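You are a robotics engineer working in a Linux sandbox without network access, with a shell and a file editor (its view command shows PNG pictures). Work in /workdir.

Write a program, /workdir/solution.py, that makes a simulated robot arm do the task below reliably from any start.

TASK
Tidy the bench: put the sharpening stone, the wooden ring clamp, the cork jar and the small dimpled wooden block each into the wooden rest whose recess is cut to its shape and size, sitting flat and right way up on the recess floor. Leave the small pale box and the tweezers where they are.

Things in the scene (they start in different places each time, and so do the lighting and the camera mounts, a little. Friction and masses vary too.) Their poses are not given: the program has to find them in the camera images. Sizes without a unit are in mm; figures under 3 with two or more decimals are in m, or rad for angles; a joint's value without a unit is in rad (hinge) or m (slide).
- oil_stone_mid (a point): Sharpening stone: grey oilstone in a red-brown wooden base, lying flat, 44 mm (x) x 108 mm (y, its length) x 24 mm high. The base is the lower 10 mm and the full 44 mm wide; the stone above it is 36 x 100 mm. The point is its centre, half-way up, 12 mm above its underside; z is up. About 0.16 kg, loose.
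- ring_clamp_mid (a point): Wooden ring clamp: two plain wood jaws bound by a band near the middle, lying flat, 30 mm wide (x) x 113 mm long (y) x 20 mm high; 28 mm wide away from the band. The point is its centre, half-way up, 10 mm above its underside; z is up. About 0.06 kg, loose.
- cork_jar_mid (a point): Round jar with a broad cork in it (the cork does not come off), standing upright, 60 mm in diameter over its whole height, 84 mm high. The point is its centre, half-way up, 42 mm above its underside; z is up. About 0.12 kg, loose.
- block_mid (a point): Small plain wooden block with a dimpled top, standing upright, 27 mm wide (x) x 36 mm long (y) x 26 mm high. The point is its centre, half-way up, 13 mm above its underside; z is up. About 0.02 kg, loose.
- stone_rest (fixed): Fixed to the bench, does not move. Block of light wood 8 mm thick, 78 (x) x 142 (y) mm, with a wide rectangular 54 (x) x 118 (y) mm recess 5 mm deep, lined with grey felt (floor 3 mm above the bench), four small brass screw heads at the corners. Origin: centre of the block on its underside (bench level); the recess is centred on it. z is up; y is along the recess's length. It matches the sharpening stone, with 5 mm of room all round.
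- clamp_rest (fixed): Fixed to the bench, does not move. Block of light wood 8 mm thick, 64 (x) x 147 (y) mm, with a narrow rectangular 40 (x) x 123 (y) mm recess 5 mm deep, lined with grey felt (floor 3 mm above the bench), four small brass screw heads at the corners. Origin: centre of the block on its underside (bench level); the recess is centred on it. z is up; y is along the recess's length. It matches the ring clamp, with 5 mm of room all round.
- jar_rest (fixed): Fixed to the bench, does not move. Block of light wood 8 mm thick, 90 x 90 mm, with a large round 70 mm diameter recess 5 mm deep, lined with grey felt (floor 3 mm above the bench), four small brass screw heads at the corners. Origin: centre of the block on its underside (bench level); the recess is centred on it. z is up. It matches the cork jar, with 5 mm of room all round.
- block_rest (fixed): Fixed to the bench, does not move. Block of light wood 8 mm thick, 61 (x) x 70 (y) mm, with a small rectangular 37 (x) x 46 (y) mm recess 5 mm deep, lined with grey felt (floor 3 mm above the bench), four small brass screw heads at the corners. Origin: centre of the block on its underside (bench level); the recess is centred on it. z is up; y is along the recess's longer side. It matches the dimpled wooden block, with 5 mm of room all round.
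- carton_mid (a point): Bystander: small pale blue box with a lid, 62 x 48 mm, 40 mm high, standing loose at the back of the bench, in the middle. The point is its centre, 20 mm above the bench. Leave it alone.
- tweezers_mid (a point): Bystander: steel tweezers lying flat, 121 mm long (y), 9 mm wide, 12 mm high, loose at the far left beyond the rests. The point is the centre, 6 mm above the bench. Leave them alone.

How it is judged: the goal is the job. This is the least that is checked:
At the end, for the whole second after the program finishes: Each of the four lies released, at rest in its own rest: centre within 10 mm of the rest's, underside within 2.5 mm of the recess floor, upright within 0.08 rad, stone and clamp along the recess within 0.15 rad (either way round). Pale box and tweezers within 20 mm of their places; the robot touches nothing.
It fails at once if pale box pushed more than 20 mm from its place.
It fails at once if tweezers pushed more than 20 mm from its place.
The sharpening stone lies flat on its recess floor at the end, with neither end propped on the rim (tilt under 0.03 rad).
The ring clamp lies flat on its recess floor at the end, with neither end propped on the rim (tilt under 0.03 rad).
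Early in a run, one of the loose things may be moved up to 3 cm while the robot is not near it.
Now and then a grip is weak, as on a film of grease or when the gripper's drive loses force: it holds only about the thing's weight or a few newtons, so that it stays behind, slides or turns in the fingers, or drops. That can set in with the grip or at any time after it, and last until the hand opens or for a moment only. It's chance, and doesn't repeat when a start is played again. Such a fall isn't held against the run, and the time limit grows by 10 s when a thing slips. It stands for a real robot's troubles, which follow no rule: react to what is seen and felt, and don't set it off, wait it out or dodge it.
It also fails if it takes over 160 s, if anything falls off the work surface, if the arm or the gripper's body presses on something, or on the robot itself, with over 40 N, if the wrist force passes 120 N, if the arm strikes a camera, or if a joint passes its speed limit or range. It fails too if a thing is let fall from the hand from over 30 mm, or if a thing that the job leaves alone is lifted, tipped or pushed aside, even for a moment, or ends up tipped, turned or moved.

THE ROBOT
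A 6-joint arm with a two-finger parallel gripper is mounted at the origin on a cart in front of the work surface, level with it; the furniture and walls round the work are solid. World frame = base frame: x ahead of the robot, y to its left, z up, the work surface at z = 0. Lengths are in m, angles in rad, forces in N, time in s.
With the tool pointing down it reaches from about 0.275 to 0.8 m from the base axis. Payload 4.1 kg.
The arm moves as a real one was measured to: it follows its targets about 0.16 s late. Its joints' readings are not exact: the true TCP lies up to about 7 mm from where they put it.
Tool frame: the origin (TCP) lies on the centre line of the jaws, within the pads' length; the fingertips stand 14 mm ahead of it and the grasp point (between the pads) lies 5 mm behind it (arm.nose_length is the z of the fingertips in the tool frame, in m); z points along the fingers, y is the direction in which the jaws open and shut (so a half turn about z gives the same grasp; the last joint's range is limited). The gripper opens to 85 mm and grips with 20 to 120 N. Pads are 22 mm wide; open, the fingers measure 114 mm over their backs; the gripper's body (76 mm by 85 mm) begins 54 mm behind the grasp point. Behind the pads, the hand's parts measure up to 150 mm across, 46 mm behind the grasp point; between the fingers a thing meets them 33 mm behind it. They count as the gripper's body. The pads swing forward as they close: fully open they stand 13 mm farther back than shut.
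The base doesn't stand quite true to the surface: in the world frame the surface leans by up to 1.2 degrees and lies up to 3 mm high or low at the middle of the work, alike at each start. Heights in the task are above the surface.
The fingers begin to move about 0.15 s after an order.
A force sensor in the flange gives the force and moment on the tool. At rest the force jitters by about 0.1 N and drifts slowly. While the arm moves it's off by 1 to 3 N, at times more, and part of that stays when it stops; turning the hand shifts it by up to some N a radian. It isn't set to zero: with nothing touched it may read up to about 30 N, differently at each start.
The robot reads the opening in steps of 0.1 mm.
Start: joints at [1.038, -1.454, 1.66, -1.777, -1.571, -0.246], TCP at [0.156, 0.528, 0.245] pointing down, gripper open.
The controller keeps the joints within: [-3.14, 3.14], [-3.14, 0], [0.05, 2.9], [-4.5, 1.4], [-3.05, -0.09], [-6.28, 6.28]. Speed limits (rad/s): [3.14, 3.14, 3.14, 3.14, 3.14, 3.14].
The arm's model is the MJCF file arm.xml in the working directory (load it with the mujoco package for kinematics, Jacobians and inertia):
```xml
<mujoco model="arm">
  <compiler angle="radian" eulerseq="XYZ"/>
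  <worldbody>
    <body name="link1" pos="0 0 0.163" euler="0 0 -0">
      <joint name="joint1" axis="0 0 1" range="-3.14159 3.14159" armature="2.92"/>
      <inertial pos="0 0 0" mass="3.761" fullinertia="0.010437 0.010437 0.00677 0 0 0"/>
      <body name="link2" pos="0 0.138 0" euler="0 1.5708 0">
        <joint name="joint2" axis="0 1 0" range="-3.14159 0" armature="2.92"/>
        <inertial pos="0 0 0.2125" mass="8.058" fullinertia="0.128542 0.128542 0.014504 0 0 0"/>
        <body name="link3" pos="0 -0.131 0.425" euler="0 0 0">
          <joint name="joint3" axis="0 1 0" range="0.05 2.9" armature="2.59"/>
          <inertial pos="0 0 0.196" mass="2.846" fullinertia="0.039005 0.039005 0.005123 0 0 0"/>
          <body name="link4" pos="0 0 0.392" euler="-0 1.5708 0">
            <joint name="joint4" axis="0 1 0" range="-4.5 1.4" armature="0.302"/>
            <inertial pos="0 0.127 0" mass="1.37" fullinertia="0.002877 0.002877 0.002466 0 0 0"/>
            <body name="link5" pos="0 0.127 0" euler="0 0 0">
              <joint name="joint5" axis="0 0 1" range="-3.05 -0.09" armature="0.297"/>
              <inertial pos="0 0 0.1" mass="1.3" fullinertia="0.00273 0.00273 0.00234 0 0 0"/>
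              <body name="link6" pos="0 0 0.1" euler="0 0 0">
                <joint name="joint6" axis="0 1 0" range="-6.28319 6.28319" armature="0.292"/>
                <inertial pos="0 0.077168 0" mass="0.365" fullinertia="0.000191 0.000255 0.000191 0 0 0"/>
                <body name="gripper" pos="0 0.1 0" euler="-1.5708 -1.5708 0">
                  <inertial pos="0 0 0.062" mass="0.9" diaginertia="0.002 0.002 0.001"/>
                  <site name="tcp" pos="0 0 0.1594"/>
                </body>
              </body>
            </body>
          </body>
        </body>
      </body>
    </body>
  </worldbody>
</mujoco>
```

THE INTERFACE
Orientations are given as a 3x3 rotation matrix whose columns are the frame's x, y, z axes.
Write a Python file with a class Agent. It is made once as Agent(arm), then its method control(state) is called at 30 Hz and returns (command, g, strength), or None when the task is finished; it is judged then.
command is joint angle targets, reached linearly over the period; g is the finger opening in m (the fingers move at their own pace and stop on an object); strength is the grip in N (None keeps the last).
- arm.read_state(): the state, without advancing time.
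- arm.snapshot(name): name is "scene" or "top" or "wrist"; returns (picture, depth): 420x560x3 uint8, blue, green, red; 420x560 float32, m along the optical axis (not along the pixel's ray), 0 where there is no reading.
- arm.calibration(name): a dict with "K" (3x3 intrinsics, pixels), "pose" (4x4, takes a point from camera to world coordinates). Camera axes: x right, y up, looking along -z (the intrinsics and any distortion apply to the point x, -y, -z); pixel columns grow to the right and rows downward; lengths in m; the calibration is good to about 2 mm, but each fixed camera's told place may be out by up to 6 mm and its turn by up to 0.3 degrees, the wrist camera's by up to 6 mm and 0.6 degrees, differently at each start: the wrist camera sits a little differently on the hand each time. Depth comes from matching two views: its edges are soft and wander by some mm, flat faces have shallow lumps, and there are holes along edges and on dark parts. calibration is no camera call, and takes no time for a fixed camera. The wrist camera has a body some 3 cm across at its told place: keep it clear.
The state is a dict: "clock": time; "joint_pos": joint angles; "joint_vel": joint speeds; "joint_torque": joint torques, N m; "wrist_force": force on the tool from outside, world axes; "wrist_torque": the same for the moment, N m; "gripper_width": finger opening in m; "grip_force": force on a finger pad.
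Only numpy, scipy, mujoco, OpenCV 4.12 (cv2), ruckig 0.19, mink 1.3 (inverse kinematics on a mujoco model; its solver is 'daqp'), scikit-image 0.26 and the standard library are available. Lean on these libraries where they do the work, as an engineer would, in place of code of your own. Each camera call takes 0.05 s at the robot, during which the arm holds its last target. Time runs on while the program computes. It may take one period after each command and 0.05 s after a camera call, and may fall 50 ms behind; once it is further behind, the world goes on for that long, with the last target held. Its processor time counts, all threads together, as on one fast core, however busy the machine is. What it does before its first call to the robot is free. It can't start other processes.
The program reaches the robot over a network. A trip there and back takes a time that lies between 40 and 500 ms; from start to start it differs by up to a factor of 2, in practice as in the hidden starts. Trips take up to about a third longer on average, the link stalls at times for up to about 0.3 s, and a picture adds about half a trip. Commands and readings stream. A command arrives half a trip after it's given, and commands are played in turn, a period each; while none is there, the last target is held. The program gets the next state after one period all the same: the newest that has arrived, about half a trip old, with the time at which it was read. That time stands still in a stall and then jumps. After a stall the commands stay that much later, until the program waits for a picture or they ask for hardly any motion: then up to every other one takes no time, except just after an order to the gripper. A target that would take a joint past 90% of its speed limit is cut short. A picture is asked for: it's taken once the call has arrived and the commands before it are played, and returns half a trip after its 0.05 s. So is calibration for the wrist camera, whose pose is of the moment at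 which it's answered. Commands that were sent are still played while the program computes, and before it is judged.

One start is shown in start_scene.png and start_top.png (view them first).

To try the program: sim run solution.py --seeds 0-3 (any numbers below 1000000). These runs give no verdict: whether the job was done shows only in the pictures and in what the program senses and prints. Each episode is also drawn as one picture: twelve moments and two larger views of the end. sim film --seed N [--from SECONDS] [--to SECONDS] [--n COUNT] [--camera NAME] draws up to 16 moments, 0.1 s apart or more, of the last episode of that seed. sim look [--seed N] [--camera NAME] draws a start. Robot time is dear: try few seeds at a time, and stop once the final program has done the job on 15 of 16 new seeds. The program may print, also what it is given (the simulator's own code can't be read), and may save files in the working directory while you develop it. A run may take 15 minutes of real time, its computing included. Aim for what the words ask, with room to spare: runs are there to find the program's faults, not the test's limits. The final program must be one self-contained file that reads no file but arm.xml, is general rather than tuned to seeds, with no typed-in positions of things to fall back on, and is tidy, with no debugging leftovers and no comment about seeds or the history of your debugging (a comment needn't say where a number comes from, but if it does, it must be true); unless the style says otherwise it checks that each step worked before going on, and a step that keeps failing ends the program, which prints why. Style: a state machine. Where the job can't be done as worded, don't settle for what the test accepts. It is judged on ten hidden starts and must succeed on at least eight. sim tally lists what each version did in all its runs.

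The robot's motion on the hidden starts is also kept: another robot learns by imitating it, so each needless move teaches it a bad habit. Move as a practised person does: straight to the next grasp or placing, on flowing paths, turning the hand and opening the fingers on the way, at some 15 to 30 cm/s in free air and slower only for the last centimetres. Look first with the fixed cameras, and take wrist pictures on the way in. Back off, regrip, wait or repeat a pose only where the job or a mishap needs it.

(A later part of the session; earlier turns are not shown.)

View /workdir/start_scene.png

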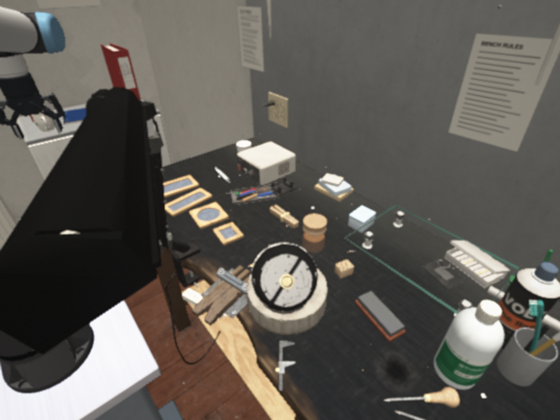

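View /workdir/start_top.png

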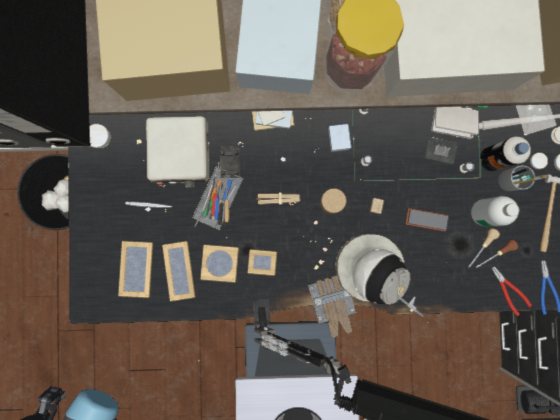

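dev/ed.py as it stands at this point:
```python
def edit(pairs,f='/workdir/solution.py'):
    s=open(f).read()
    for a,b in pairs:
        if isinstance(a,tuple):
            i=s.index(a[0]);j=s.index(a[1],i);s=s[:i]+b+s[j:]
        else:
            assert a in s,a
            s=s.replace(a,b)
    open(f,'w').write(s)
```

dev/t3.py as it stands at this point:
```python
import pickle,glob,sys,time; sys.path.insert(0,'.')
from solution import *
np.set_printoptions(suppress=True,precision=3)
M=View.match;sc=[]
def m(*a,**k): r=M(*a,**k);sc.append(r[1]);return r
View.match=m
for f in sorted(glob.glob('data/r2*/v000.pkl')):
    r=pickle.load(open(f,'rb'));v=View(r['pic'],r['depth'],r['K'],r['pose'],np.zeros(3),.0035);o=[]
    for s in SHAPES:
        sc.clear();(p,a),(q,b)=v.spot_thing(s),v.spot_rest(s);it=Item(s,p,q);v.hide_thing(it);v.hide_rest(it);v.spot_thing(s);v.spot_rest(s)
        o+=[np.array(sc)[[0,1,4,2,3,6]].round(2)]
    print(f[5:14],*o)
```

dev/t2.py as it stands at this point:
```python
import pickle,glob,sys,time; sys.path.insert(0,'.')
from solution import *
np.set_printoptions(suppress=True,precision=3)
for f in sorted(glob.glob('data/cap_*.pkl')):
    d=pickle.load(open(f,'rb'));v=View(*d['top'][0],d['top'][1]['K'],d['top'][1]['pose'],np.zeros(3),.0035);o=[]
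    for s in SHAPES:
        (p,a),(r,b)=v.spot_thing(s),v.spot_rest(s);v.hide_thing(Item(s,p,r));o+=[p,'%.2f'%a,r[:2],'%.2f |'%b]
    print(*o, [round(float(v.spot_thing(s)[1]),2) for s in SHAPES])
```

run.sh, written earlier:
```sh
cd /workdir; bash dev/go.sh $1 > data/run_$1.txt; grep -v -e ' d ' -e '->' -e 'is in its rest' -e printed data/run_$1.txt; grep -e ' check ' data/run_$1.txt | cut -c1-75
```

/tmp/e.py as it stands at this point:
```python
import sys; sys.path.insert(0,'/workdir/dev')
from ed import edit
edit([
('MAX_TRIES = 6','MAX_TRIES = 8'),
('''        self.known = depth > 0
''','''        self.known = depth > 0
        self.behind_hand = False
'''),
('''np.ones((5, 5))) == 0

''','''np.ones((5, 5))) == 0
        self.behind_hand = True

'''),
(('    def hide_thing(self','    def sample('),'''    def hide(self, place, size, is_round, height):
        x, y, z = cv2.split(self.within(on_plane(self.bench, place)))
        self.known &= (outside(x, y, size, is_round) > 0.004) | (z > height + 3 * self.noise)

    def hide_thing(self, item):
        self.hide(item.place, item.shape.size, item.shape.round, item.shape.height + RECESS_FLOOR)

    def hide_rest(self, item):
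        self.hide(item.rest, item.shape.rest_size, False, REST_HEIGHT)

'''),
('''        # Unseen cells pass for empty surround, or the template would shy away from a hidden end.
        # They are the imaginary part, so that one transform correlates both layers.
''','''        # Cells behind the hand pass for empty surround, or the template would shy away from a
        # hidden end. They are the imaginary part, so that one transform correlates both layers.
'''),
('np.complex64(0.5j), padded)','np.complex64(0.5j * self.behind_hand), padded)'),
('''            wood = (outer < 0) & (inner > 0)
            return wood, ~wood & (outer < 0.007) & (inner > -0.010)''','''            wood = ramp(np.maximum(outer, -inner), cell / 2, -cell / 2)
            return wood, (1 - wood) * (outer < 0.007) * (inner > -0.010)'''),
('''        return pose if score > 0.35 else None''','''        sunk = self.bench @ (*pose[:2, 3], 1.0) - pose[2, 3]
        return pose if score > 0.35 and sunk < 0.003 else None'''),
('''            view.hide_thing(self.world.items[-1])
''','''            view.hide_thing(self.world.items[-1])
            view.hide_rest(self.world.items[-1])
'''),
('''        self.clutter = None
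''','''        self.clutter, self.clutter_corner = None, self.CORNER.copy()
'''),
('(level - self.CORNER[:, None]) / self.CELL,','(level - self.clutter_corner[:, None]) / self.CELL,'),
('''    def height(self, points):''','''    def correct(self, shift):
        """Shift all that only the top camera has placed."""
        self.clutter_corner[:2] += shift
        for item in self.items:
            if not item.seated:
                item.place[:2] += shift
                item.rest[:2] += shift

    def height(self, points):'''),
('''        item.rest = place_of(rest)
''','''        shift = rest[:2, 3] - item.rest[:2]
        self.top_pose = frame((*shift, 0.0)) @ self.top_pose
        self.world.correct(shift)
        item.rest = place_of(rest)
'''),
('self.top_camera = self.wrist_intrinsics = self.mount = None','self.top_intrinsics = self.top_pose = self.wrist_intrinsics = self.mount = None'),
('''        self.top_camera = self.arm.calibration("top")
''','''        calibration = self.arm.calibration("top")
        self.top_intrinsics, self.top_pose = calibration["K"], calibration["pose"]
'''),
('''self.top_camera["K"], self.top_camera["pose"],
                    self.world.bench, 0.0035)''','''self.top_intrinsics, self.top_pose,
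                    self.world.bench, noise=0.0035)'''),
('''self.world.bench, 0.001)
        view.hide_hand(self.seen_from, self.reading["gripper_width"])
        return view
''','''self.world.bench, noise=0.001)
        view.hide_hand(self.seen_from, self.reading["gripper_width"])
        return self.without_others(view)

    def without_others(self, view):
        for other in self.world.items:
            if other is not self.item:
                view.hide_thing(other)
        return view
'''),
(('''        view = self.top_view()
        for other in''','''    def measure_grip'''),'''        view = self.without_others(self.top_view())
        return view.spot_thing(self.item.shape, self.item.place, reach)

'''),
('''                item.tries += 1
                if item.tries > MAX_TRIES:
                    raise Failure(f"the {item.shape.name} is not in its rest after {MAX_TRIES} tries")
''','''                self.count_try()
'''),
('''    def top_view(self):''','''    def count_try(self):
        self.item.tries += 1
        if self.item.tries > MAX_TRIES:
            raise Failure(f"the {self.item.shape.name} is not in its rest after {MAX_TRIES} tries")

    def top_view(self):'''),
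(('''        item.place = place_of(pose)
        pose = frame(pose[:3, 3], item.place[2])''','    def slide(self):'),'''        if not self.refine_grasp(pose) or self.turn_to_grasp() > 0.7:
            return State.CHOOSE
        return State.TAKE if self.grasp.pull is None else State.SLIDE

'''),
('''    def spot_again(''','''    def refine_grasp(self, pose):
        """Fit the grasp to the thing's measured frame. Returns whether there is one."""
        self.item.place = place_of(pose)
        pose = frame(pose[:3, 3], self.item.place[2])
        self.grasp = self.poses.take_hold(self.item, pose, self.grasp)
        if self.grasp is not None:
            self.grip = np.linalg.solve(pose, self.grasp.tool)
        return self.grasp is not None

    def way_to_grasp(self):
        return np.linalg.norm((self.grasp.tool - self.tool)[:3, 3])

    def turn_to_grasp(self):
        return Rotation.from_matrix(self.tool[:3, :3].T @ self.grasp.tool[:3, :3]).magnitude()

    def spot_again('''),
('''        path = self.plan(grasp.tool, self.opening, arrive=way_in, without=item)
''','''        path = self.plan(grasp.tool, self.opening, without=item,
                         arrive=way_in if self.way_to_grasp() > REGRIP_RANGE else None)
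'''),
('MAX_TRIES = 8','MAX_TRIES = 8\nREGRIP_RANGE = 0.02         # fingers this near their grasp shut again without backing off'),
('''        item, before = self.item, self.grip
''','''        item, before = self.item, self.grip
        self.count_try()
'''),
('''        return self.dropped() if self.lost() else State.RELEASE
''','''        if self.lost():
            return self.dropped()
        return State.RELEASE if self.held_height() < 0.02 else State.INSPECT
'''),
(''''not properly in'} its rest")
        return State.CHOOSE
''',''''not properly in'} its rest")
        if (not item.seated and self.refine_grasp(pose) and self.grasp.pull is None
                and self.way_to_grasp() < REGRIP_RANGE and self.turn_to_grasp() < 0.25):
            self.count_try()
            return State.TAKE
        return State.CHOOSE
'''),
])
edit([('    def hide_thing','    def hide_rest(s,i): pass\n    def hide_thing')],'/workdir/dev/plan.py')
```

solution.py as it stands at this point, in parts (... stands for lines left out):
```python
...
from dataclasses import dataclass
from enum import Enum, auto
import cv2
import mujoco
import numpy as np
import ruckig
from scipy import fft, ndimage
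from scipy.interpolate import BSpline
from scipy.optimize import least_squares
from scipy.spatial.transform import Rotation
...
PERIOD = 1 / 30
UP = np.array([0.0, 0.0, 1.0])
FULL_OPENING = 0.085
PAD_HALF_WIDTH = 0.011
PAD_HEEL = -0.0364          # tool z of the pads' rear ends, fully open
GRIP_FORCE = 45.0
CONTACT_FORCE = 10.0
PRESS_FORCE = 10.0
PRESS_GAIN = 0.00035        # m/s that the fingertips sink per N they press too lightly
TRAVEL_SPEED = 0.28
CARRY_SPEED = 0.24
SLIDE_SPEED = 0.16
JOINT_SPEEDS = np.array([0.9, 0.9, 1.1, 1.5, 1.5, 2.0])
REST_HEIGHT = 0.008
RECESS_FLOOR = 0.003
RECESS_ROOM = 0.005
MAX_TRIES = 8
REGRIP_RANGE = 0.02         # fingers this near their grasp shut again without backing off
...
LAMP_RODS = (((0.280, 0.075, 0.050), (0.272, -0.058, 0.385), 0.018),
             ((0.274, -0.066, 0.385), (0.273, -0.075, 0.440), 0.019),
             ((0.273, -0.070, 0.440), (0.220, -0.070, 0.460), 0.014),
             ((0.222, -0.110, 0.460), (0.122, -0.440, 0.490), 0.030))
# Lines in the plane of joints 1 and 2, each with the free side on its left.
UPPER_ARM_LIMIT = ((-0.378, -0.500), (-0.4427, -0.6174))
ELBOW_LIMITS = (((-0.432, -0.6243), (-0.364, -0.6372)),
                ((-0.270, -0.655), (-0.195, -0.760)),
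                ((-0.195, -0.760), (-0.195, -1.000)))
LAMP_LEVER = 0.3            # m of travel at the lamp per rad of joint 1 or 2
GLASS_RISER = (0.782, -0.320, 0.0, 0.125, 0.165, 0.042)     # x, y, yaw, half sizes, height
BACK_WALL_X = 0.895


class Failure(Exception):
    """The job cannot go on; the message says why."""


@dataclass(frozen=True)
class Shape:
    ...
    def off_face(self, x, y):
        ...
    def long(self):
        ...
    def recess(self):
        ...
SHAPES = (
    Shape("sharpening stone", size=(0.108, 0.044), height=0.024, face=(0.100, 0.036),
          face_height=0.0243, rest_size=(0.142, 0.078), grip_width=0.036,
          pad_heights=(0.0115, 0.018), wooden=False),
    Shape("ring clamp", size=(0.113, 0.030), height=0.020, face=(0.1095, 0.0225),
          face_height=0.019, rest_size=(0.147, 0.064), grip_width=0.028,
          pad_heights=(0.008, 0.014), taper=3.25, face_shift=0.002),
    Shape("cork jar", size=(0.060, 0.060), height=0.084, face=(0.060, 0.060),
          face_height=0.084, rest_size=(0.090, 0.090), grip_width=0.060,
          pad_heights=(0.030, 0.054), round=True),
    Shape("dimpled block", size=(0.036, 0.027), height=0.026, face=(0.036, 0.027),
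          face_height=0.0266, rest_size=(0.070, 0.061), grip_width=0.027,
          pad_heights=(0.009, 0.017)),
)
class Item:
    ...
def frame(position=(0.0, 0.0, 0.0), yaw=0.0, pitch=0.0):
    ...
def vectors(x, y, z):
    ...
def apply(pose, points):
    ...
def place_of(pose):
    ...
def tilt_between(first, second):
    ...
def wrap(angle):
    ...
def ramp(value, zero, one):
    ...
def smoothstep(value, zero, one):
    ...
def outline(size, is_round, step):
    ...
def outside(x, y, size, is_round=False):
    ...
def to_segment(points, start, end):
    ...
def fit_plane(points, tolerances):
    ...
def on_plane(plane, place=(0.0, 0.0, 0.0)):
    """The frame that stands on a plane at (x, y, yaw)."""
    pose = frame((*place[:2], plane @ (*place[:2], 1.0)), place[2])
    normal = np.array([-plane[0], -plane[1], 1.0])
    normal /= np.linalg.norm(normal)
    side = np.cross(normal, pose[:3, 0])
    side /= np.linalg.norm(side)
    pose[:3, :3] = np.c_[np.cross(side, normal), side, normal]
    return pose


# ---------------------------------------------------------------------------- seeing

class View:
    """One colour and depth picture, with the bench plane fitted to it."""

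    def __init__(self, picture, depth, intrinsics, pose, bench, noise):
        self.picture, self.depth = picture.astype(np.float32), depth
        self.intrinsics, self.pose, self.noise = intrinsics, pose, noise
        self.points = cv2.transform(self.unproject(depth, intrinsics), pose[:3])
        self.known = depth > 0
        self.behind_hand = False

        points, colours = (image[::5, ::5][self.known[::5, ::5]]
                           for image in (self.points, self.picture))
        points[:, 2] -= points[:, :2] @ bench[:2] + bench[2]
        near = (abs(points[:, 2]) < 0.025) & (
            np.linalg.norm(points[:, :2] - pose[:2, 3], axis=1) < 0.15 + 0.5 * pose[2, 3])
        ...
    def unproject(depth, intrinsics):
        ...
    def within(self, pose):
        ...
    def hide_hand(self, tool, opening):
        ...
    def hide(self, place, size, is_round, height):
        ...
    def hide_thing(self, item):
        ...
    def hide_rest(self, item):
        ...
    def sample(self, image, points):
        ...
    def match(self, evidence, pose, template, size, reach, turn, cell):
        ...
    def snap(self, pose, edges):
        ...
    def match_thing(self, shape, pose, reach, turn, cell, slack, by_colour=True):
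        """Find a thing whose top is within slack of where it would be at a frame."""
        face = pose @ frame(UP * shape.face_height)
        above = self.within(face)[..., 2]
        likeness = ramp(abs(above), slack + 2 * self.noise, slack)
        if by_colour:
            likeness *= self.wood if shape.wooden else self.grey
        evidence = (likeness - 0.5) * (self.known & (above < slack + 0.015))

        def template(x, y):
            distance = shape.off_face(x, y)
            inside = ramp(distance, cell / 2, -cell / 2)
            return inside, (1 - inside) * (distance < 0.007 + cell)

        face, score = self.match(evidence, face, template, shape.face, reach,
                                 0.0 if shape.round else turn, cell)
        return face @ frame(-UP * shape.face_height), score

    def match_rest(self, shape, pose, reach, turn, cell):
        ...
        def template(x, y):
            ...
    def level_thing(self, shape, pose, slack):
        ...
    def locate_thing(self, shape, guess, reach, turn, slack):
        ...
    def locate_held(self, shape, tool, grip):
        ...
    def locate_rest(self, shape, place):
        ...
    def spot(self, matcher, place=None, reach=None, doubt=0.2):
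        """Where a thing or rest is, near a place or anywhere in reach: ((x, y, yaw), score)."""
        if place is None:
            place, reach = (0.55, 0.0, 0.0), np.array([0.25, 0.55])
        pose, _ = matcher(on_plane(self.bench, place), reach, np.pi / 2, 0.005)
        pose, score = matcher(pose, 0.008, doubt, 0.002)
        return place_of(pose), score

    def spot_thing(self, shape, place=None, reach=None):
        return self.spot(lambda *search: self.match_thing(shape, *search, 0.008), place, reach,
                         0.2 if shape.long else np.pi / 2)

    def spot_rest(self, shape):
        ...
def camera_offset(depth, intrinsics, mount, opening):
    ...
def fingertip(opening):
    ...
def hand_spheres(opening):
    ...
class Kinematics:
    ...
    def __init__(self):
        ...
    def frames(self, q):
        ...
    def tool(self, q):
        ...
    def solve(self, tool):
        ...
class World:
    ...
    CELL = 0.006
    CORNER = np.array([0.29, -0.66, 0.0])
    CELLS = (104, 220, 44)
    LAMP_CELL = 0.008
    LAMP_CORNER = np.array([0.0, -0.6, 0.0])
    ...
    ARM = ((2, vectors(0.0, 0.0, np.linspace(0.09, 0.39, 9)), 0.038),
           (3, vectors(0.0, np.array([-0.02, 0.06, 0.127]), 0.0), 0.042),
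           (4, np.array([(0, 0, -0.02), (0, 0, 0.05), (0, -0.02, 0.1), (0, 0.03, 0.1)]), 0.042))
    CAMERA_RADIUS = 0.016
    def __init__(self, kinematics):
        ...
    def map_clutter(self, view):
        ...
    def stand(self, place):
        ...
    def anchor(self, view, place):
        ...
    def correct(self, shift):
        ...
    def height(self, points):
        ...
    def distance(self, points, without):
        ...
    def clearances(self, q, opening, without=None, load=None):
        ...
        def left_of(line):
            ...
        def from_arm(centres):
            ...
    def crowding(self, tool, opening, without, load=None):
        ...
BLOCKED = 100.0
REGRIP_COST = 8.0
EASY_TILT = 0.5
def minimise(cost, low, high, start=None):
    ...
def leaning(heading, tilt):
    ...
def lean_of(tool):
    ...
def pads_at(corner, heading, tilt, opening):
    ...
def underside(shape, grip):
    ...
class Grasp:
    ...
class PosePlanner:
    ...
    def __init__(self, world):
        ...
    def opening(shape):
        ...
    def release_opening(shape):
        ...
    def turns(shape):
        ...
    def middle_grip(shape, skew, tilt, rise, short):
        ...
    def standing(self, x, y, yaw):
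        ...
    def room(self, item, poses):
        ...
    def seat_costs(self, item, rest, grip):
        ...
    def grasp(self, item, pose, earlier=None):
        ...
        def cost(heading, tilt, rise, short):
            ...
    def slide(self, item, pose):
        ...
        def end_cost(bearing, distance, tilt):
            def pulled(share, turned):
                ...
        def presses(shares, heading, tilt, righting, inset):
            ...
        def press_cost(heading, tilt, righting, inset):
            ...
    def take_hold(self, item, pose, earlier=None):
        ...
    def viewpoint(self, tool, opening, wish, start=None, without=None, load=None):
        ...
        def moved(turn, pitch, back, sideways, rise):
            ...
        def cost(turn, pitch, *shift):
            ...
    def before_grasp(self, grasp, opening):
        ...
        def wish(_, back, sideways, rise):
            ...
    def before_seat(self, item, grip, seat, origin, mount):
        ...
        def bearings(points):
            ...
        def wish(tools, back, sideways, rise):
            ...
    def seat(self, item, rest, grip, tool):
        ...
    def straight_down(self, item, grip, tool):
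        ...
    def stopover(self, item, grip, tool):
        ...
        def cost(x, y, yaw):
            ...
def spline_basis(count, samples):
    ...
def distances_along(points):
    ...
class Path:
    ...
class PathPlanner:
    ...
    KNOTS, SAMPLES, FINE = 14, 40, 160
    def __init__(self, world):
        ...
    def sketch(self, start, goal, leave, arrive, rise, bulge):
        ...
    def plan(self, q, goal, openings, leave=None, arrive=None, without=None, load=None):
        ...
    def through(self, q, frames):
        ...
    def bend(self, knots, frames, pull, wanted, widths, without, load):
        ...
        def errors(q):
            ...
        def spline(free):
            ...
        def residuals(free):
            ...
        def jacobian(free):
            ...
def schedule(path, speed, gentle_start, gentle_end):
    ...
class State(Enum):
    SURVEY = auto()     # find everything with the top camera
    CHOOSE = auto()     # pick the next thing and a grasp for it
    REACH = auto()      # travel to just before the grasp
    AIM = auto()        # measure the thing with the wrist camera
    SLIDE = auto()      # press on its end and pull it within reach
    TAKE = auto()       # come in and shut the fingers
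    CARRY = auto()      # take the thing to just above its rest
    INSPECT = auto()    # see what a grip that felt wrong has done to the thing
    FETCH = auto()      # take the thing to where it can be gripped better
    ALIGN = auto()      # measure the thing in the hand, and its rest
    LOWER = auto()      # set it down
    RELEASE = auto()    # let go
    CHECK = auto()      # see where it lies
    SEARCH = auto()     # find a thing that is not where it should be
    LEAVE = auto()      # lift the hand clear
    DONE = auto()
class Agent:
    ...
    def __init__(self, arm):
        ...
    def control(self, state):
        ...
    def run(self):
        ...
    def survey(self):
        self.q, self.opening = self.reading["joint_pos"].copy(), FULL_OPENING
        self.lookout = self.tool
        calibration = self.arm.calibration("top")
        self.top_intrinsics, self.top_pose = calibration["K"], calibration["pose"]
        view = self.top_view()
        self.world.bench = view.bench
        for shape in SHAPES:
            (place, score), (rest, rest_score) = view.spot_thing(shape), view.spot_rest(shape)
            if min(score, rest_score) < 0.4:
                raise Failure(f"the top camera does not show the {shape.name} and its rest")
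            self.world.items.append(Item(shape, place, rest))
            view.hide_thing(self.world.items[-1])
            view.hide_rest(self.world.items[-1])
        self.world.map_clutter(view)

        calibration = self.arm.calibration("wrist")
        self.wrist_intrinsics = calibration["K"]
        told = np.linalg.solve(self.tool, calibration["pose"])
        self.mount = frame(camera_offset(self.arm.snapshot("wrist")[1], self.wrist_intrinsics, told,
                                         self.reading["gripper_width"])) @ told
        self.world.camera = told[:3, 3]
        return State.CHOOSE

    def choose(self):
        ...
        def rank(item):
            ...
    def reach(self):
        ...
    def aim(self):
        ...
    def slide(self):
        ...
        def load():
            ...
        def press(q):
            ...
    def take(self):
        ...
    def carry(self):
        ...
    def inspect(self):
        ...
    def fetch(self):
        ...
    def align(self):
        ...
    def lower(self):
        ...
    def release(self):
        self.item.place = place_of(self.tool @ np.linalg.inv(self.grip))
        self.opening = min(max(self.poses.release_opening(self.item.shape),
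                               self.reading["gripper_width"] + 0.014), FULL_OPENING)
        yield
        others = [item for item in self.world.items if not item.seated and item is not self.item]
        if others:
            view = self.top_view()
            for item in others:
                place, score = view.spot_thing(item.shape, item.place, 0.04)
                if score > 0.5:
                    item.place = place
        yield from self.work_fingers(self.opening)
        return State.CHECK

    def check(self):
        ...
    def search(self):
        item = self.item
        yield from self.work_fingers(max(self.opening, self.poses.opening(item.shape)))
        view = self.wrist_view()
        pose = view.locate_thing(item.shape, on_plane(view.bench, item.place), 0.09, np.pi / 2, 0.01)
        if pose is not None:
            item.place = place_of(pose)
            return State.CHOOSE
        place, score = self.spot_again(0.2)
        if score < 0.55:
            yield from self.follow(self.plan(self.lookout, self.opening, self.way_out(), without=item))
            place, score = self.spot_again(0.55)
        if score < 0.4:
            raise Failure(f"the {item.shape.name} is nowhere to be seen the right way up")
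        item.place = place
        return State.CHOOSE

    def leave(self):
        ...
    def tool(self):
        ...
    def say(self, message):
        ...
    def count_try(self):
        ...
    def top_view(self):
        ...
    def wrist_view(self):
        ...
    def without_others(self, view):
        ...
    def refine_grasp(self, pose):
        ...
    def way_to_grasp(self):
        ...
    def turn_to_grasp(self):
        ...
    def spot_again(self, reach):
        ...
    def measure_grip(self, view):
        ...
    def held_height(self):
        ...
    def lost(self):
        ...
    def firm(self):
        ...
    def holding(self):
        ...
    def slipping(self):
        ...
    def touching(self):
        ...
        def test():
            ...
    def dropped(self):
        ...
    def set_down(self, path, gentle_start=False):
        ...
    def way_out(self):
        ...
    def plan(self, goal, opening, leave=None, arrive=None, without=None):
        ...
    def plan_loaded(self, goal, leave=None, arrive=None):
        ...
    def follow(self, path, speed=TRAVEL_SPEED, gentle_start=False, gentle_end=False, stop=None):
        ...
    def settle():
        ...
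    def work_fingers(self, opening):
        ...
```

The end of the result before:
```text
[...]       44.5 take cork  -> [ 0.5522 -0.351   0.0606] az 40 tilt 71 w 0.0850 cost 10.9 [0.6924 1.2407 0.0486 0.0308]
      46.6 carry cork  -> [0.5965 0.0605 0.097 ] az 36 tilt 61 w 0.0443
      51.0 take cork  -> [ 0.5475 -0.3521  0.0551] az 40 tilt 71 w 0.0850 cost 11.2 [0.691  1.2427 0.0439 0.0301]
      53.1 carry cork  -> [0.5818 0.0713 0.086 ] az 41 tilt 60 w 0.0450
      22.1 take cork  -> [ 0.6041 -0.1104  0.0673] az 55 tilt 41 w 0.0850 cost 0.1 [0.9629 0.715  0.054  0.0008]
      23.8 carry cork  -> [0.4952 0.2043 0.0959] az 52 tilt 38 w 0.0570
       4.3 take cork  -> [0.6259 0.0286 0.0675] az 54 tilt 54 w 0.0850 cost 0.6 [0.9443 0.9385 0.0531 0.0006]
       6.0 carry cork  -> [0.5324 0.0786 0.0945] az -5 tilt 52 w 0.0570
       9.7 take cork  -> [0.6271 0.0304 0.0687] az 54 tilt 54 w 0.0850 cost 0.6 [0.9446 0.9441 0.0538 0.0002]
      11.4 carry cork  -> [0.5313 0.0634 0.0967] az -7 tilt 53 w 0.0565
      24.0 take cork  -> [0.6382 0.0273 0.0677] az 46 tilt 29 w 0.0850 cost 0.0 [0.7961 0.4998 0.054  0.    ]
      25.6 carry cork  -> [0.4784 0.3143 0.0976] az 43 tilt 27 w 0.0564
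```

```bash
cd /workdir && export OMP_NUM_THREADS=1; cat > /tmp/t.py <<'E'
import pickle,glob,sys,time; sys.path.insert(0,'.')
from solution import *
rows=[]
for f in ['data/r21579957/v000.pkl','data/r21579481/v000.pkl']:
    r=pickle.load(open(f,'rb'));v=View(r['pic'],r['depth'],r['K'],r['pose'],np.zeros(3),.0035);v0=View(r['pic'],r['depth'],r['K'],r['pose'],np.zeros(3),.0035);P=[]
    for s in SHAPES:
        (p,a),(q,b)=v.spot_thing(s),v.spot_rest(s);it=Item(s,p,q);v.hide_thing(it);v.hide_rest(it);P.append((p,s))
    P.append((v.spot_thing(s)[0],s));print(P[-1][0]);ims=[]
    for p,s in P:
        T=on_plane(v.bench,p)@frame(UP*s.face_height);G=apply(T,vectors(np.arange(-.07,.07,.0005)[:,None],np.arange(-.05,.05,.0005),0.))
        h=cv2.applyColorMap((ramp(v0.sample(v0.within(T)[...,2].copy(),G)[0],-.03,.03)*255).astype('u1'),cv2.COLORMAP_TURBO);h[v0.sample(v0.known,G)[0]<.5]=0
        o=np.hstack([v0.sample(v0.picture,G)[0].astype('u1'),h]);o[::20,::2]=255;ims.append(o)
    rows.append(np.hstack(ims))
cv2.imwrite('data/a.png',np.vstack(rows))
E
python /tmp/t.py
```

View /workdir/data/a.png

```text
[ 0.34000484 -0.08998088 -1.25663524]
[ 0.33000611 -0.07797406  0.31406279]
```

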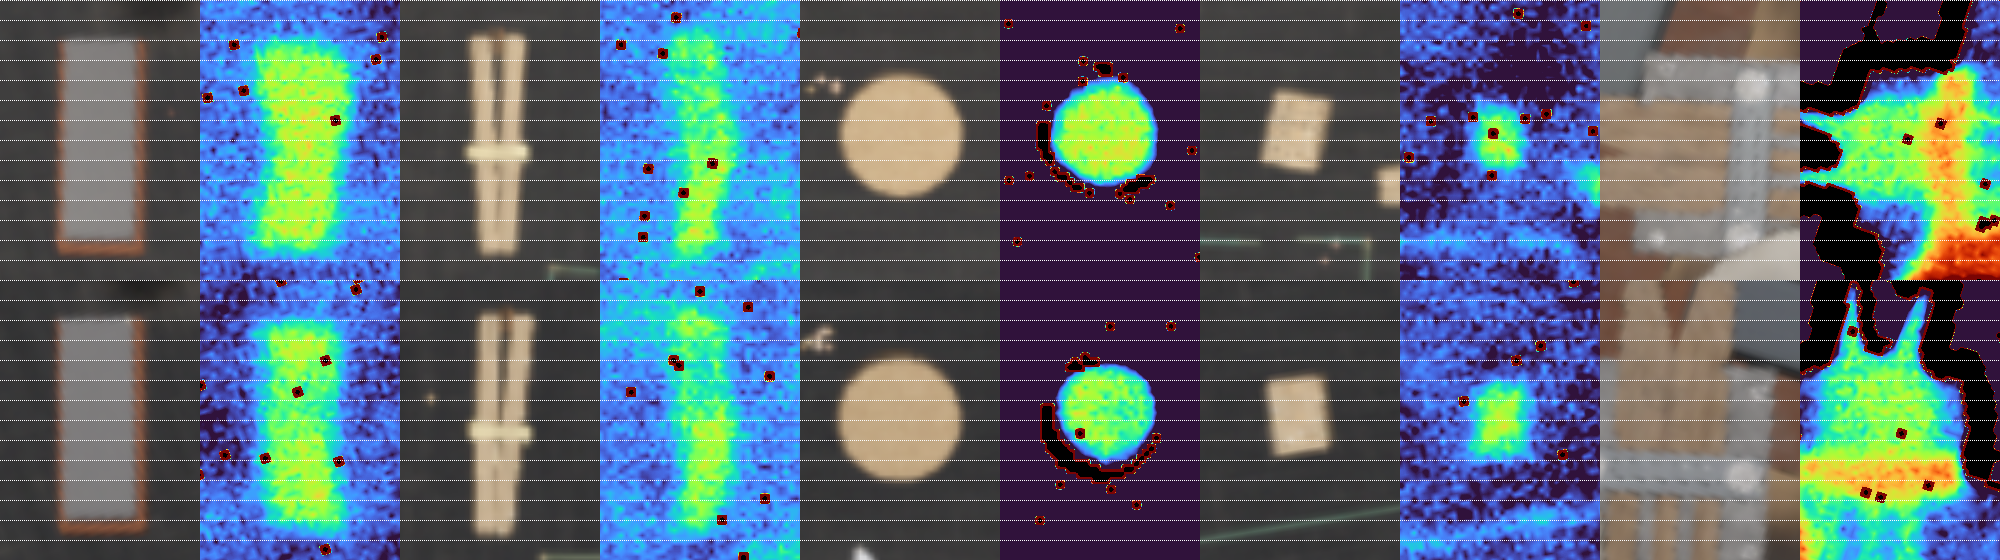

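```bash
cd /workdir && cat > /tmp/e.py <<'E'
import sys; sys.path.insert(0,'/workdir/dev')
from ed import edit
edit([
('''    """One colour and depth picture, with the bench plane fitted to it."""

    def __init__(self, picture, depth, intrinsics, pose, bench, noise):
''','''    """One colour and depth picture, with the bench plane fitted to it.

    noise is that of the depth; wander is how many pixels its edges may lie from the colour's.
    """

    def __init__(self, picture, depth, intrinsics, pose, bench, noise, wander=0):
        self.spread = np.ones((2 * wander + 1,) * 2, np.uint8)
        depth = np.where(depth > 0, depth, cv2.dilate(depth, self.spread))
'''),
('''        likeness = ramp(abs(above), slack + 2 * self.noise, slack)
''','''        likeness = cv2.dilate(ramp(abs(above), slack + 2 * self.noise, slack), self.spread)
'''),
('noise=0.0035)','noise=0.0035, wander=3)'),
('self.match_thing(shape, *search, 0.008)','self.match_thing(shape, *search, 0.005)'),
])
E
python /tmp/e.py; export OMP_NUM_THREADS=1; sed -i 's/,.0035)/,.0035,3)/' dev/t3.py dev/t2.py; python dev/t3.py; python dev/t2.py
```

```text
r20869414 [0.79 0.89 0.49 0.59 0.77 0.32] [0.73 0.77 0.52 0.62 0.74 0.35] [0.83 0.84 0.33 0.68 0.74 0.17] [0.81 0.82 0.64 0.77 0.75 0.21]
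r20869654 [0.83 0.89 0.46 0.62 0.78 0.29] [0.69 0.7  0.5  0.59 0.74 0.34] [0.83 0.82 0.31 0.66 0.74 0.16] [0.81 0.82 0.65 0.7  0.77 0.22]
r21579481 [0.81 0.86 0.51 0.62 0.77 0.33] [0.79 0.77 0.55 0.61 0.74 0.3 ] [0.85 0.89 0.38 0.69 0.72 0.16] [0.82 0.83 0.68 0.63 0.75 0.23]
r21579684 [0.8  0.87 0.52 0.66 0.83 0.27] [0.71 0.78 0.49 0.61 0.78 0.32] [0.83 0.82 0.32 0.7  0.78 0.17] [0.83 0.84 0.6  0.74 0.81 0.19]
r21579831 [0.78 0.88 0.47 0.69 0.75 0.31] [0.73 0.76 0.49 0.63 0.73 0.29] [0.82 0.83 0.34 0.65 0.72 0.18] [0.76 0.83 0.64 0.62 0.77 0.24]
r21579957 [0.78 0.87 0.46 0.65 0.79 0.28] [0.78 0.79 0.47 0.7  0.77 0.28] [0.86 0.88 0.36 0.71 0.79 0.16] [0.82 0.84 0.5  0.61 0.78 0.21]
[ 0.617 -0.104 -1.235] 0.88 [0.428 0.188] 0.74 | [ 0.633  0.025 -1.521] 0.78 [0.453 0.295] 0.72 | [ 0.545 -0.367 -0.   ] 0.72 [0.442 0.412] 0.74 | [ 0.601 -0.252  0.449] 0.84 [0.428 0.077] 0.74 | [0.49, 0.54, 0.29, 0.66]
[ 0.543 -0.362  1.428] 0.89 [0.442 0.097] 0.77 | [ 0.608  0.038 -1.44 ] 0.77 [0.444 0.308] 0.74 | [ 0.62  -0.077 -0.   ] 0.84 [0.433 0.202] 0.74 | [ 0.6   -0.237  0.314] 0.82 [0.435 0.425] 0.75 | [0.54, 0.58, 0.31, 0.67]
[0.62  0.035 1.285] 0.89 [0.462 0.2  ] 0.78 | [ 0.567 -0.355  1.471] 0.70 [0.455 0.083] 0.74 | [ 0.635 -0.09  -0.   ] 0.82 [0.465 0.41 ] 0.74 | [ 0.61  -0.228  0.157] 0.82 [0.452 0.31 ] 0.77 | [0.51, 0.6, 0.31, 0.7]
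[ 0.548 -0.36  -1.571] 0.88 [0.455 0.2  ] 0.78 | [ 0.646 -0.087 -1.259] 0.78 [0.442 0.308] 0.74 | [ 0.625  0.032 -0.   ] 0.84 [0.448 0.418] 0.72 | [ 0.6   -0.203  0.314] 0.82 [0.44  0.085] 0.76 | [0.46, 0.57, 0.32, 0.66]
[ 0.626 -0.097 -1.285] 0.88 [0.458 0.09 ] 0.78 | [ 0.538 -0.348 -1.571] 0.77 [0.457 0.31 ] 0.78 | [ 0.608  0.042 -0.   ] 0.86 [0.44  0.422] 0.76 | [ 0.598 -0.212 -0.   ] 0.83 [0.447 0.198] 0.77 | [0.44, 0.6, 0.34, 0.69]
[ 0.533 -0.357  1.428] 0.88 [0.445 0.42 ] 0.77 | [ 0.631  0.026 -1.309] 0.78 [0.428 0.195] 0.75 | [ 0.64  -0.103 -0.   ] 0.83 [0.458 0.09 ] 0.74 | [ 0.607 -0.248 -0.   ] 0.84 [0.428 0.31 ] 0.75 | [0.49, 0.6, 0.33, 0.68]
```

```bash
cd /workdir && export OMP_NUM_THREADS=1; cat > /tmp/t.py <<'E'
import pickle,glob,sys,time; sys.path.insert(0,'.')
from solution import *
rows=[]
for f in ['data/r20869654/v000.pkl','data/r21579481/v000.pkl','data/r21579831/v000.pkl']:
    r=pickle.load(open(f,'rb'));v=View(r['pic'],r['depth'],r['K'],r['pose'],np.zeros(3),.0035,3);v0=View(r['pic'],r['depth'],r['K'],r['pose'],np.zeros(3),.0035,3);P=[]
    for s in SHAPES:
        (p,a),(q,b)=v.spot_thing(s),v.spot_rest(s);it=Item(s,p,q);v.hide_thing(it);v.hide_rest(it)
    for s in SHAPES[0],SHAPES[1],SHAPES[3],SHAPES[3],SHAPES[3]:
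        p,a=v.spot_thing(s);v.hide_thing(Item(s,p,p));P.append((p,s));print(s.name,p,a)
    ims=[]
    for p,s in P:
        T=on_plane(v.bench,p)@frame(UP*s.face_height);G=apply(T,vectors(np.arange(-.07,.07,.0005)[:,None],np.arange(-.05,.05,.0005),0.))
        h=cv2.applyColorMap((ramp(v0.sample(v0.within(T)[...,2].copy(),G)[0],-.03,.03)*255).astype('u1'),cv2.COLORMAP_TURBO);h[v0.sample(v0.known,G)[0]<.5]=0
        o=np.hstack([v0.sample(v0.picture,G)[0].astype('u1'),h]);ims.append(o)
    rows.append(np.hstack(ims))
cv2.imwrite('data/a.png',np.vstack(rows))
E
python /tmp/t.py
```

View /workdir/data/a.png

```text
sharpening stone [ 0.80199942 -0.54698954 -1.57079633] 0.5084435343742371
ring clamp [ 0.31000055 -0.12499298  0.21177959] 0.4430481195449829
dimpled block [ 0.50805024 -0.51954064 -0.53855964] 0.6967795491218567
dimpled block [ 0.33000051 -0.08699429  0.31413815] 0.552809476852417
dimpled block [ 0.38800037 -0.07499551 -2.82745451] 0.49036705493927
sharpening stone [ 3.50005204e-01 -5.49783442e-02 -8.78759128e-05] 0.5015621185302734
ring clamp [ 0.31000624 -0.09497186 -0.26186933] 0.4384152293205261
dimpled block [ 0.51300096 -0.50995891 -1.25663129] 0.694387674331665
dimpled block [ 0.48000182 -0.55395274 -1.25663129] 0.5254060626029968
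dimpled block [ 0.63499779  0.21297673 -0.62835313] 0.44675713777542114
sharpening stone [ 0.80199673 -0.54699952 -1.57079633] 0.5191353559494019
ring clamp [ 0.30886683 -0.12895691  0.26177554] 0.46633583307266235
dimpled block [ 0.50800054 -0.52499226 -0.47125936] 0.6775039434432983
dimpled block [ 0.32695275 -0.0895481   0.22437517] 0.6167426109313965
dimpled block [ 0.38589221 -0.0788945   0.22437517] 0.4939509928226471
```

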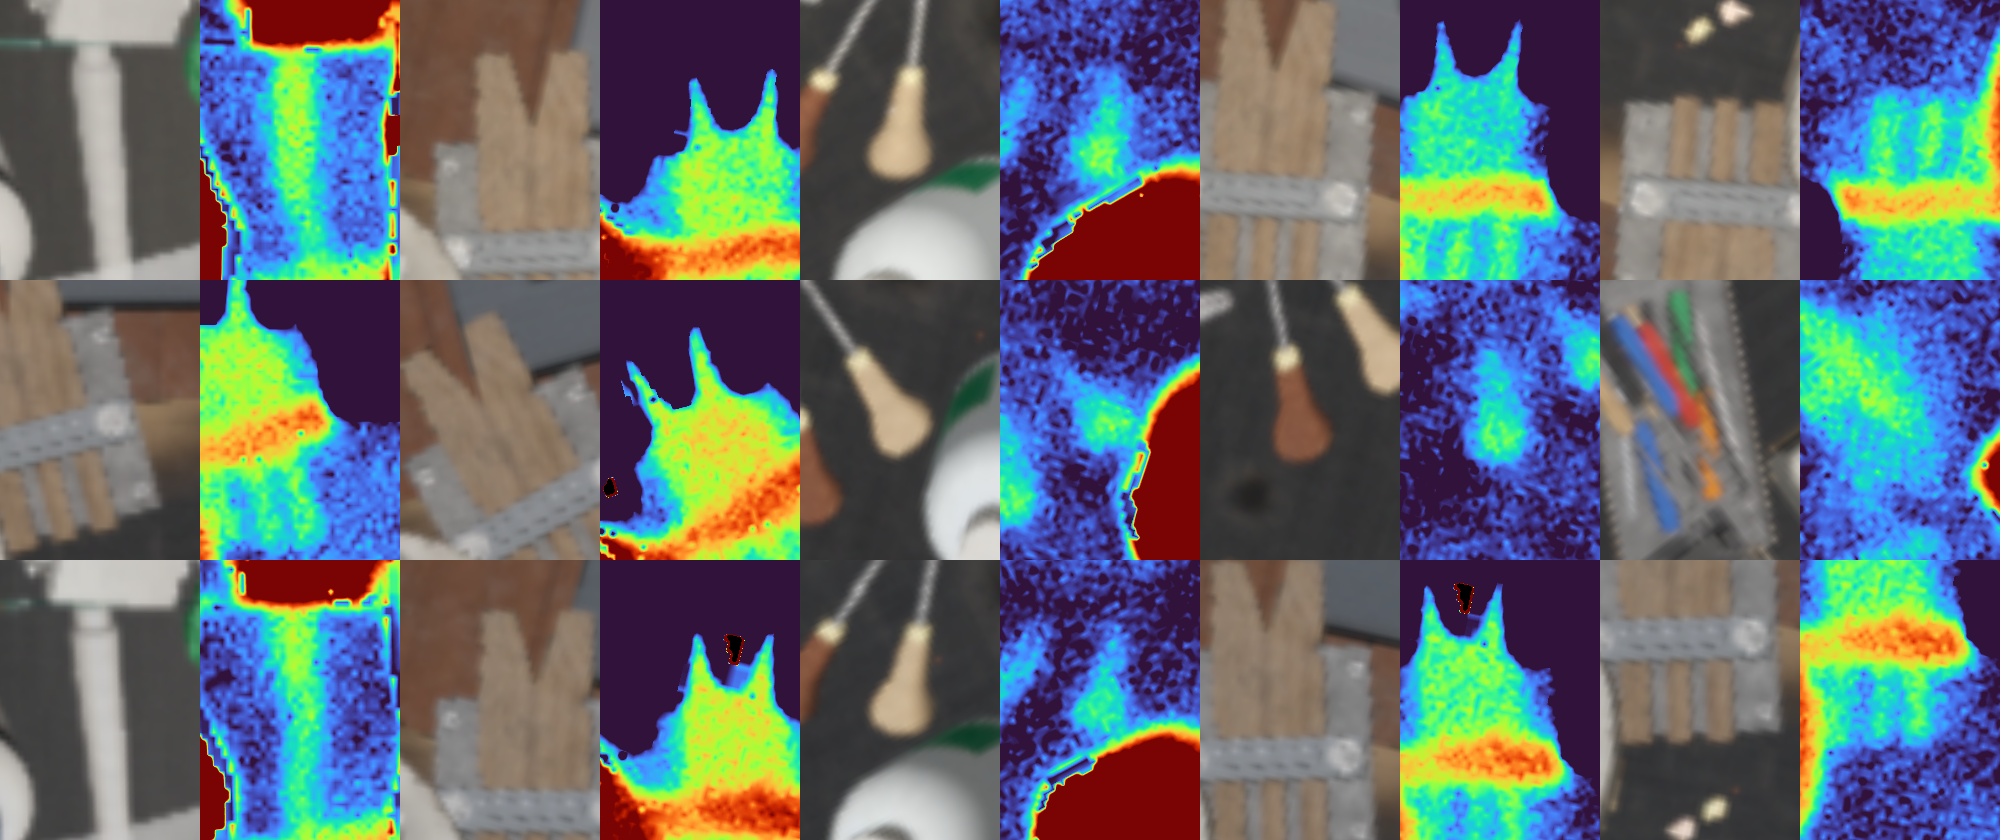

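```bash
cd /workdir && cat > /tmp/e.py <<'E'
import sys; sys.path.insert(0,'/workdir/dev')
from ed import edit
edit([
('''            place, reach = (0.55, 0.0, 0.0), np.array([0.25, 0.55])''','''            place, reach = (*WORKSPACE.mean(1), 0.0), np.ptp(WORKSPACE, axis=1) / 2'''),
('BACK_WALL_X = 0.895\n','BACK_WALL_X = 0.895\nWORKSPACE = np.array([(0.37, 0.77), (-0.45, 0.55)])         # where the hand can get at the bench\n'),
('if min(score, rest_score) < 0.4:','if min(score, rest_score) < 0.5:'),
('if score > 0.5:','if score > 0.6:'),
(('        place, score = self.spot_again(0.2)','        item.place = place\n        return State.CHOOSE'),'''        place, score = self.without_others(self.top_view()).spot_thing(item.shape)
        if score < 0.65:
            yield from self.follow(self.plan(self.lookout, self.opening, self.way_out(), without=item))
            place, score = self.without_others(self.top_view()).spot_thing(item.shape)
        if score < 0.5:
            raise Failure(f"the {item.shape.name} is nowhere to be seen the right way up")
'''),
(('    def spot_again(','    def measure_grip'),''),
])
E
python /tmp/e.py; export OMP_NUM_THREADS=1 OPENBLAS_NUM_THREADS=1; python dev/t3.py; sed -i "s/; grep -e ' check '.*//" dev/run.sh; bash dev/run.sh 102-106
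```

```text
r20869414 [0.79 0.89 0.38 0.59 0.77 0.32] [0.73 0.77 0.52 0.62 0.74 0.35] [0.83 0.84 0.33 0.68 0.74 0.16] [0.81 0.82 0.46 0.77 0.75 0.2 ]
r20869654 [0.83 0.89 0.43 0.62 0.78 0.29] [0.69 0.7  0.5  0.59 0.74 0.34] [0.83 0.82 0.32 0.66 0.74 0.16] [0.81 0.82 0.46 0.7  0.77 0.19]
r21579481 [0.81 0.86 0.4  0.62 0.77 0.33] [0.79 0.77 0.55 0.61 0.74 0.3 ] [0.85 0.89 0.38 0.69 0.72 0.15] [0.82 0.83 0.48 0.63 0.75 0.21]
r21579684 [0.8  0.87 0.5  0.66 0.83 0.27] [0.71 0.78 0.49 0.61 0.78 0.32] [0.83 0.82 0.32 0.7  0.78 0.17] [0.83 0.84 0.48 0.74 0.81 0.19]
r21579831 [0.78 0.88 0.43 0.69 0.75 0.31] [0.73 0.76 0.49 0.63 0.73 0.29] [0.82 0.83 0.34 0.65 0.72 0.16] [0.76 0.83 0.45 0.62 0.77 0.2 ]
r21579957 [0.78 0.87 0.43 0.65 0.79 0.28] [0.78 0.79 0.47 0.7  0.77 0.28] [0.86 0.88 0.36 0.71 0.79 0.16] [0.82 0.84 0.46 0.61 0.78 0.18]
seed 102: ran (47.71 s, 1.17 s of it while the program computed)
  peaks (forces smoothed over 0.04 s; joint_speed as a share of its limit): {'wrist_N': 13.89, 'joint_speed': 0.63}
    data/r22236291
      46.2 s  all four things are in their rests
seed 103: ran (47.53 s, 1.39 s of it while the program computed)
  peaks (forces smoothed over 0.04 s; joint_speed as a share of its limit): {'wrist_N': 13.77, 'joint_speed': 0.47}
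    data/r22236348
      46.1 s  all four things are in their rests
seed 104: ran (34.5 s, 0.9 s of it while the program computed)
  peaks (forces smoothed over 0.04 s; joint_speed as a share of its limit): {'wrist_N': 11.54, 'joint_speed': 0.48}
    data/r22238542
          braked [-0.2466  0.3759 -2.3799]
      25.7 s  the dimpled block is slipping
      33.0 s  stopped in CHOOSE: cannot reach the cork jar
seed 105: ran (49.23 s, 1.63 s of it while the program computed)
  peaks (forces smoothed over 0.04 s; joint_speed as a share of its limit): {'wrist_N': 14.23, 'joint_speed': 0.62}
    data/r22238675
      47.7 s  all four things are in their rests
seed 106: ran (32.97 s, 0.73 s of it while the program computed)
  peaks (forces smoothed over 0.04 s; joint_speed as a share of its limit): {'wrist_N': 4.92, 'joint_speed': 0.56}
    data/r22421775
      31.4 s  stopped in CHOOSE: cannot reach the cork jar
seed 102 drawn, picture: /workdir/pics/film_33_102.png
seed 103 drawn, picture: /workdir/pics/film_33_103.png
seed 104 drawn, picture: /workdir/pics/film_33_104.png
seed 105 drawn, picture: /workdir/pics/film_33_105.png
seed 106 drawn, picture: /workdir/pics/film_33_106.png
5 run
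```

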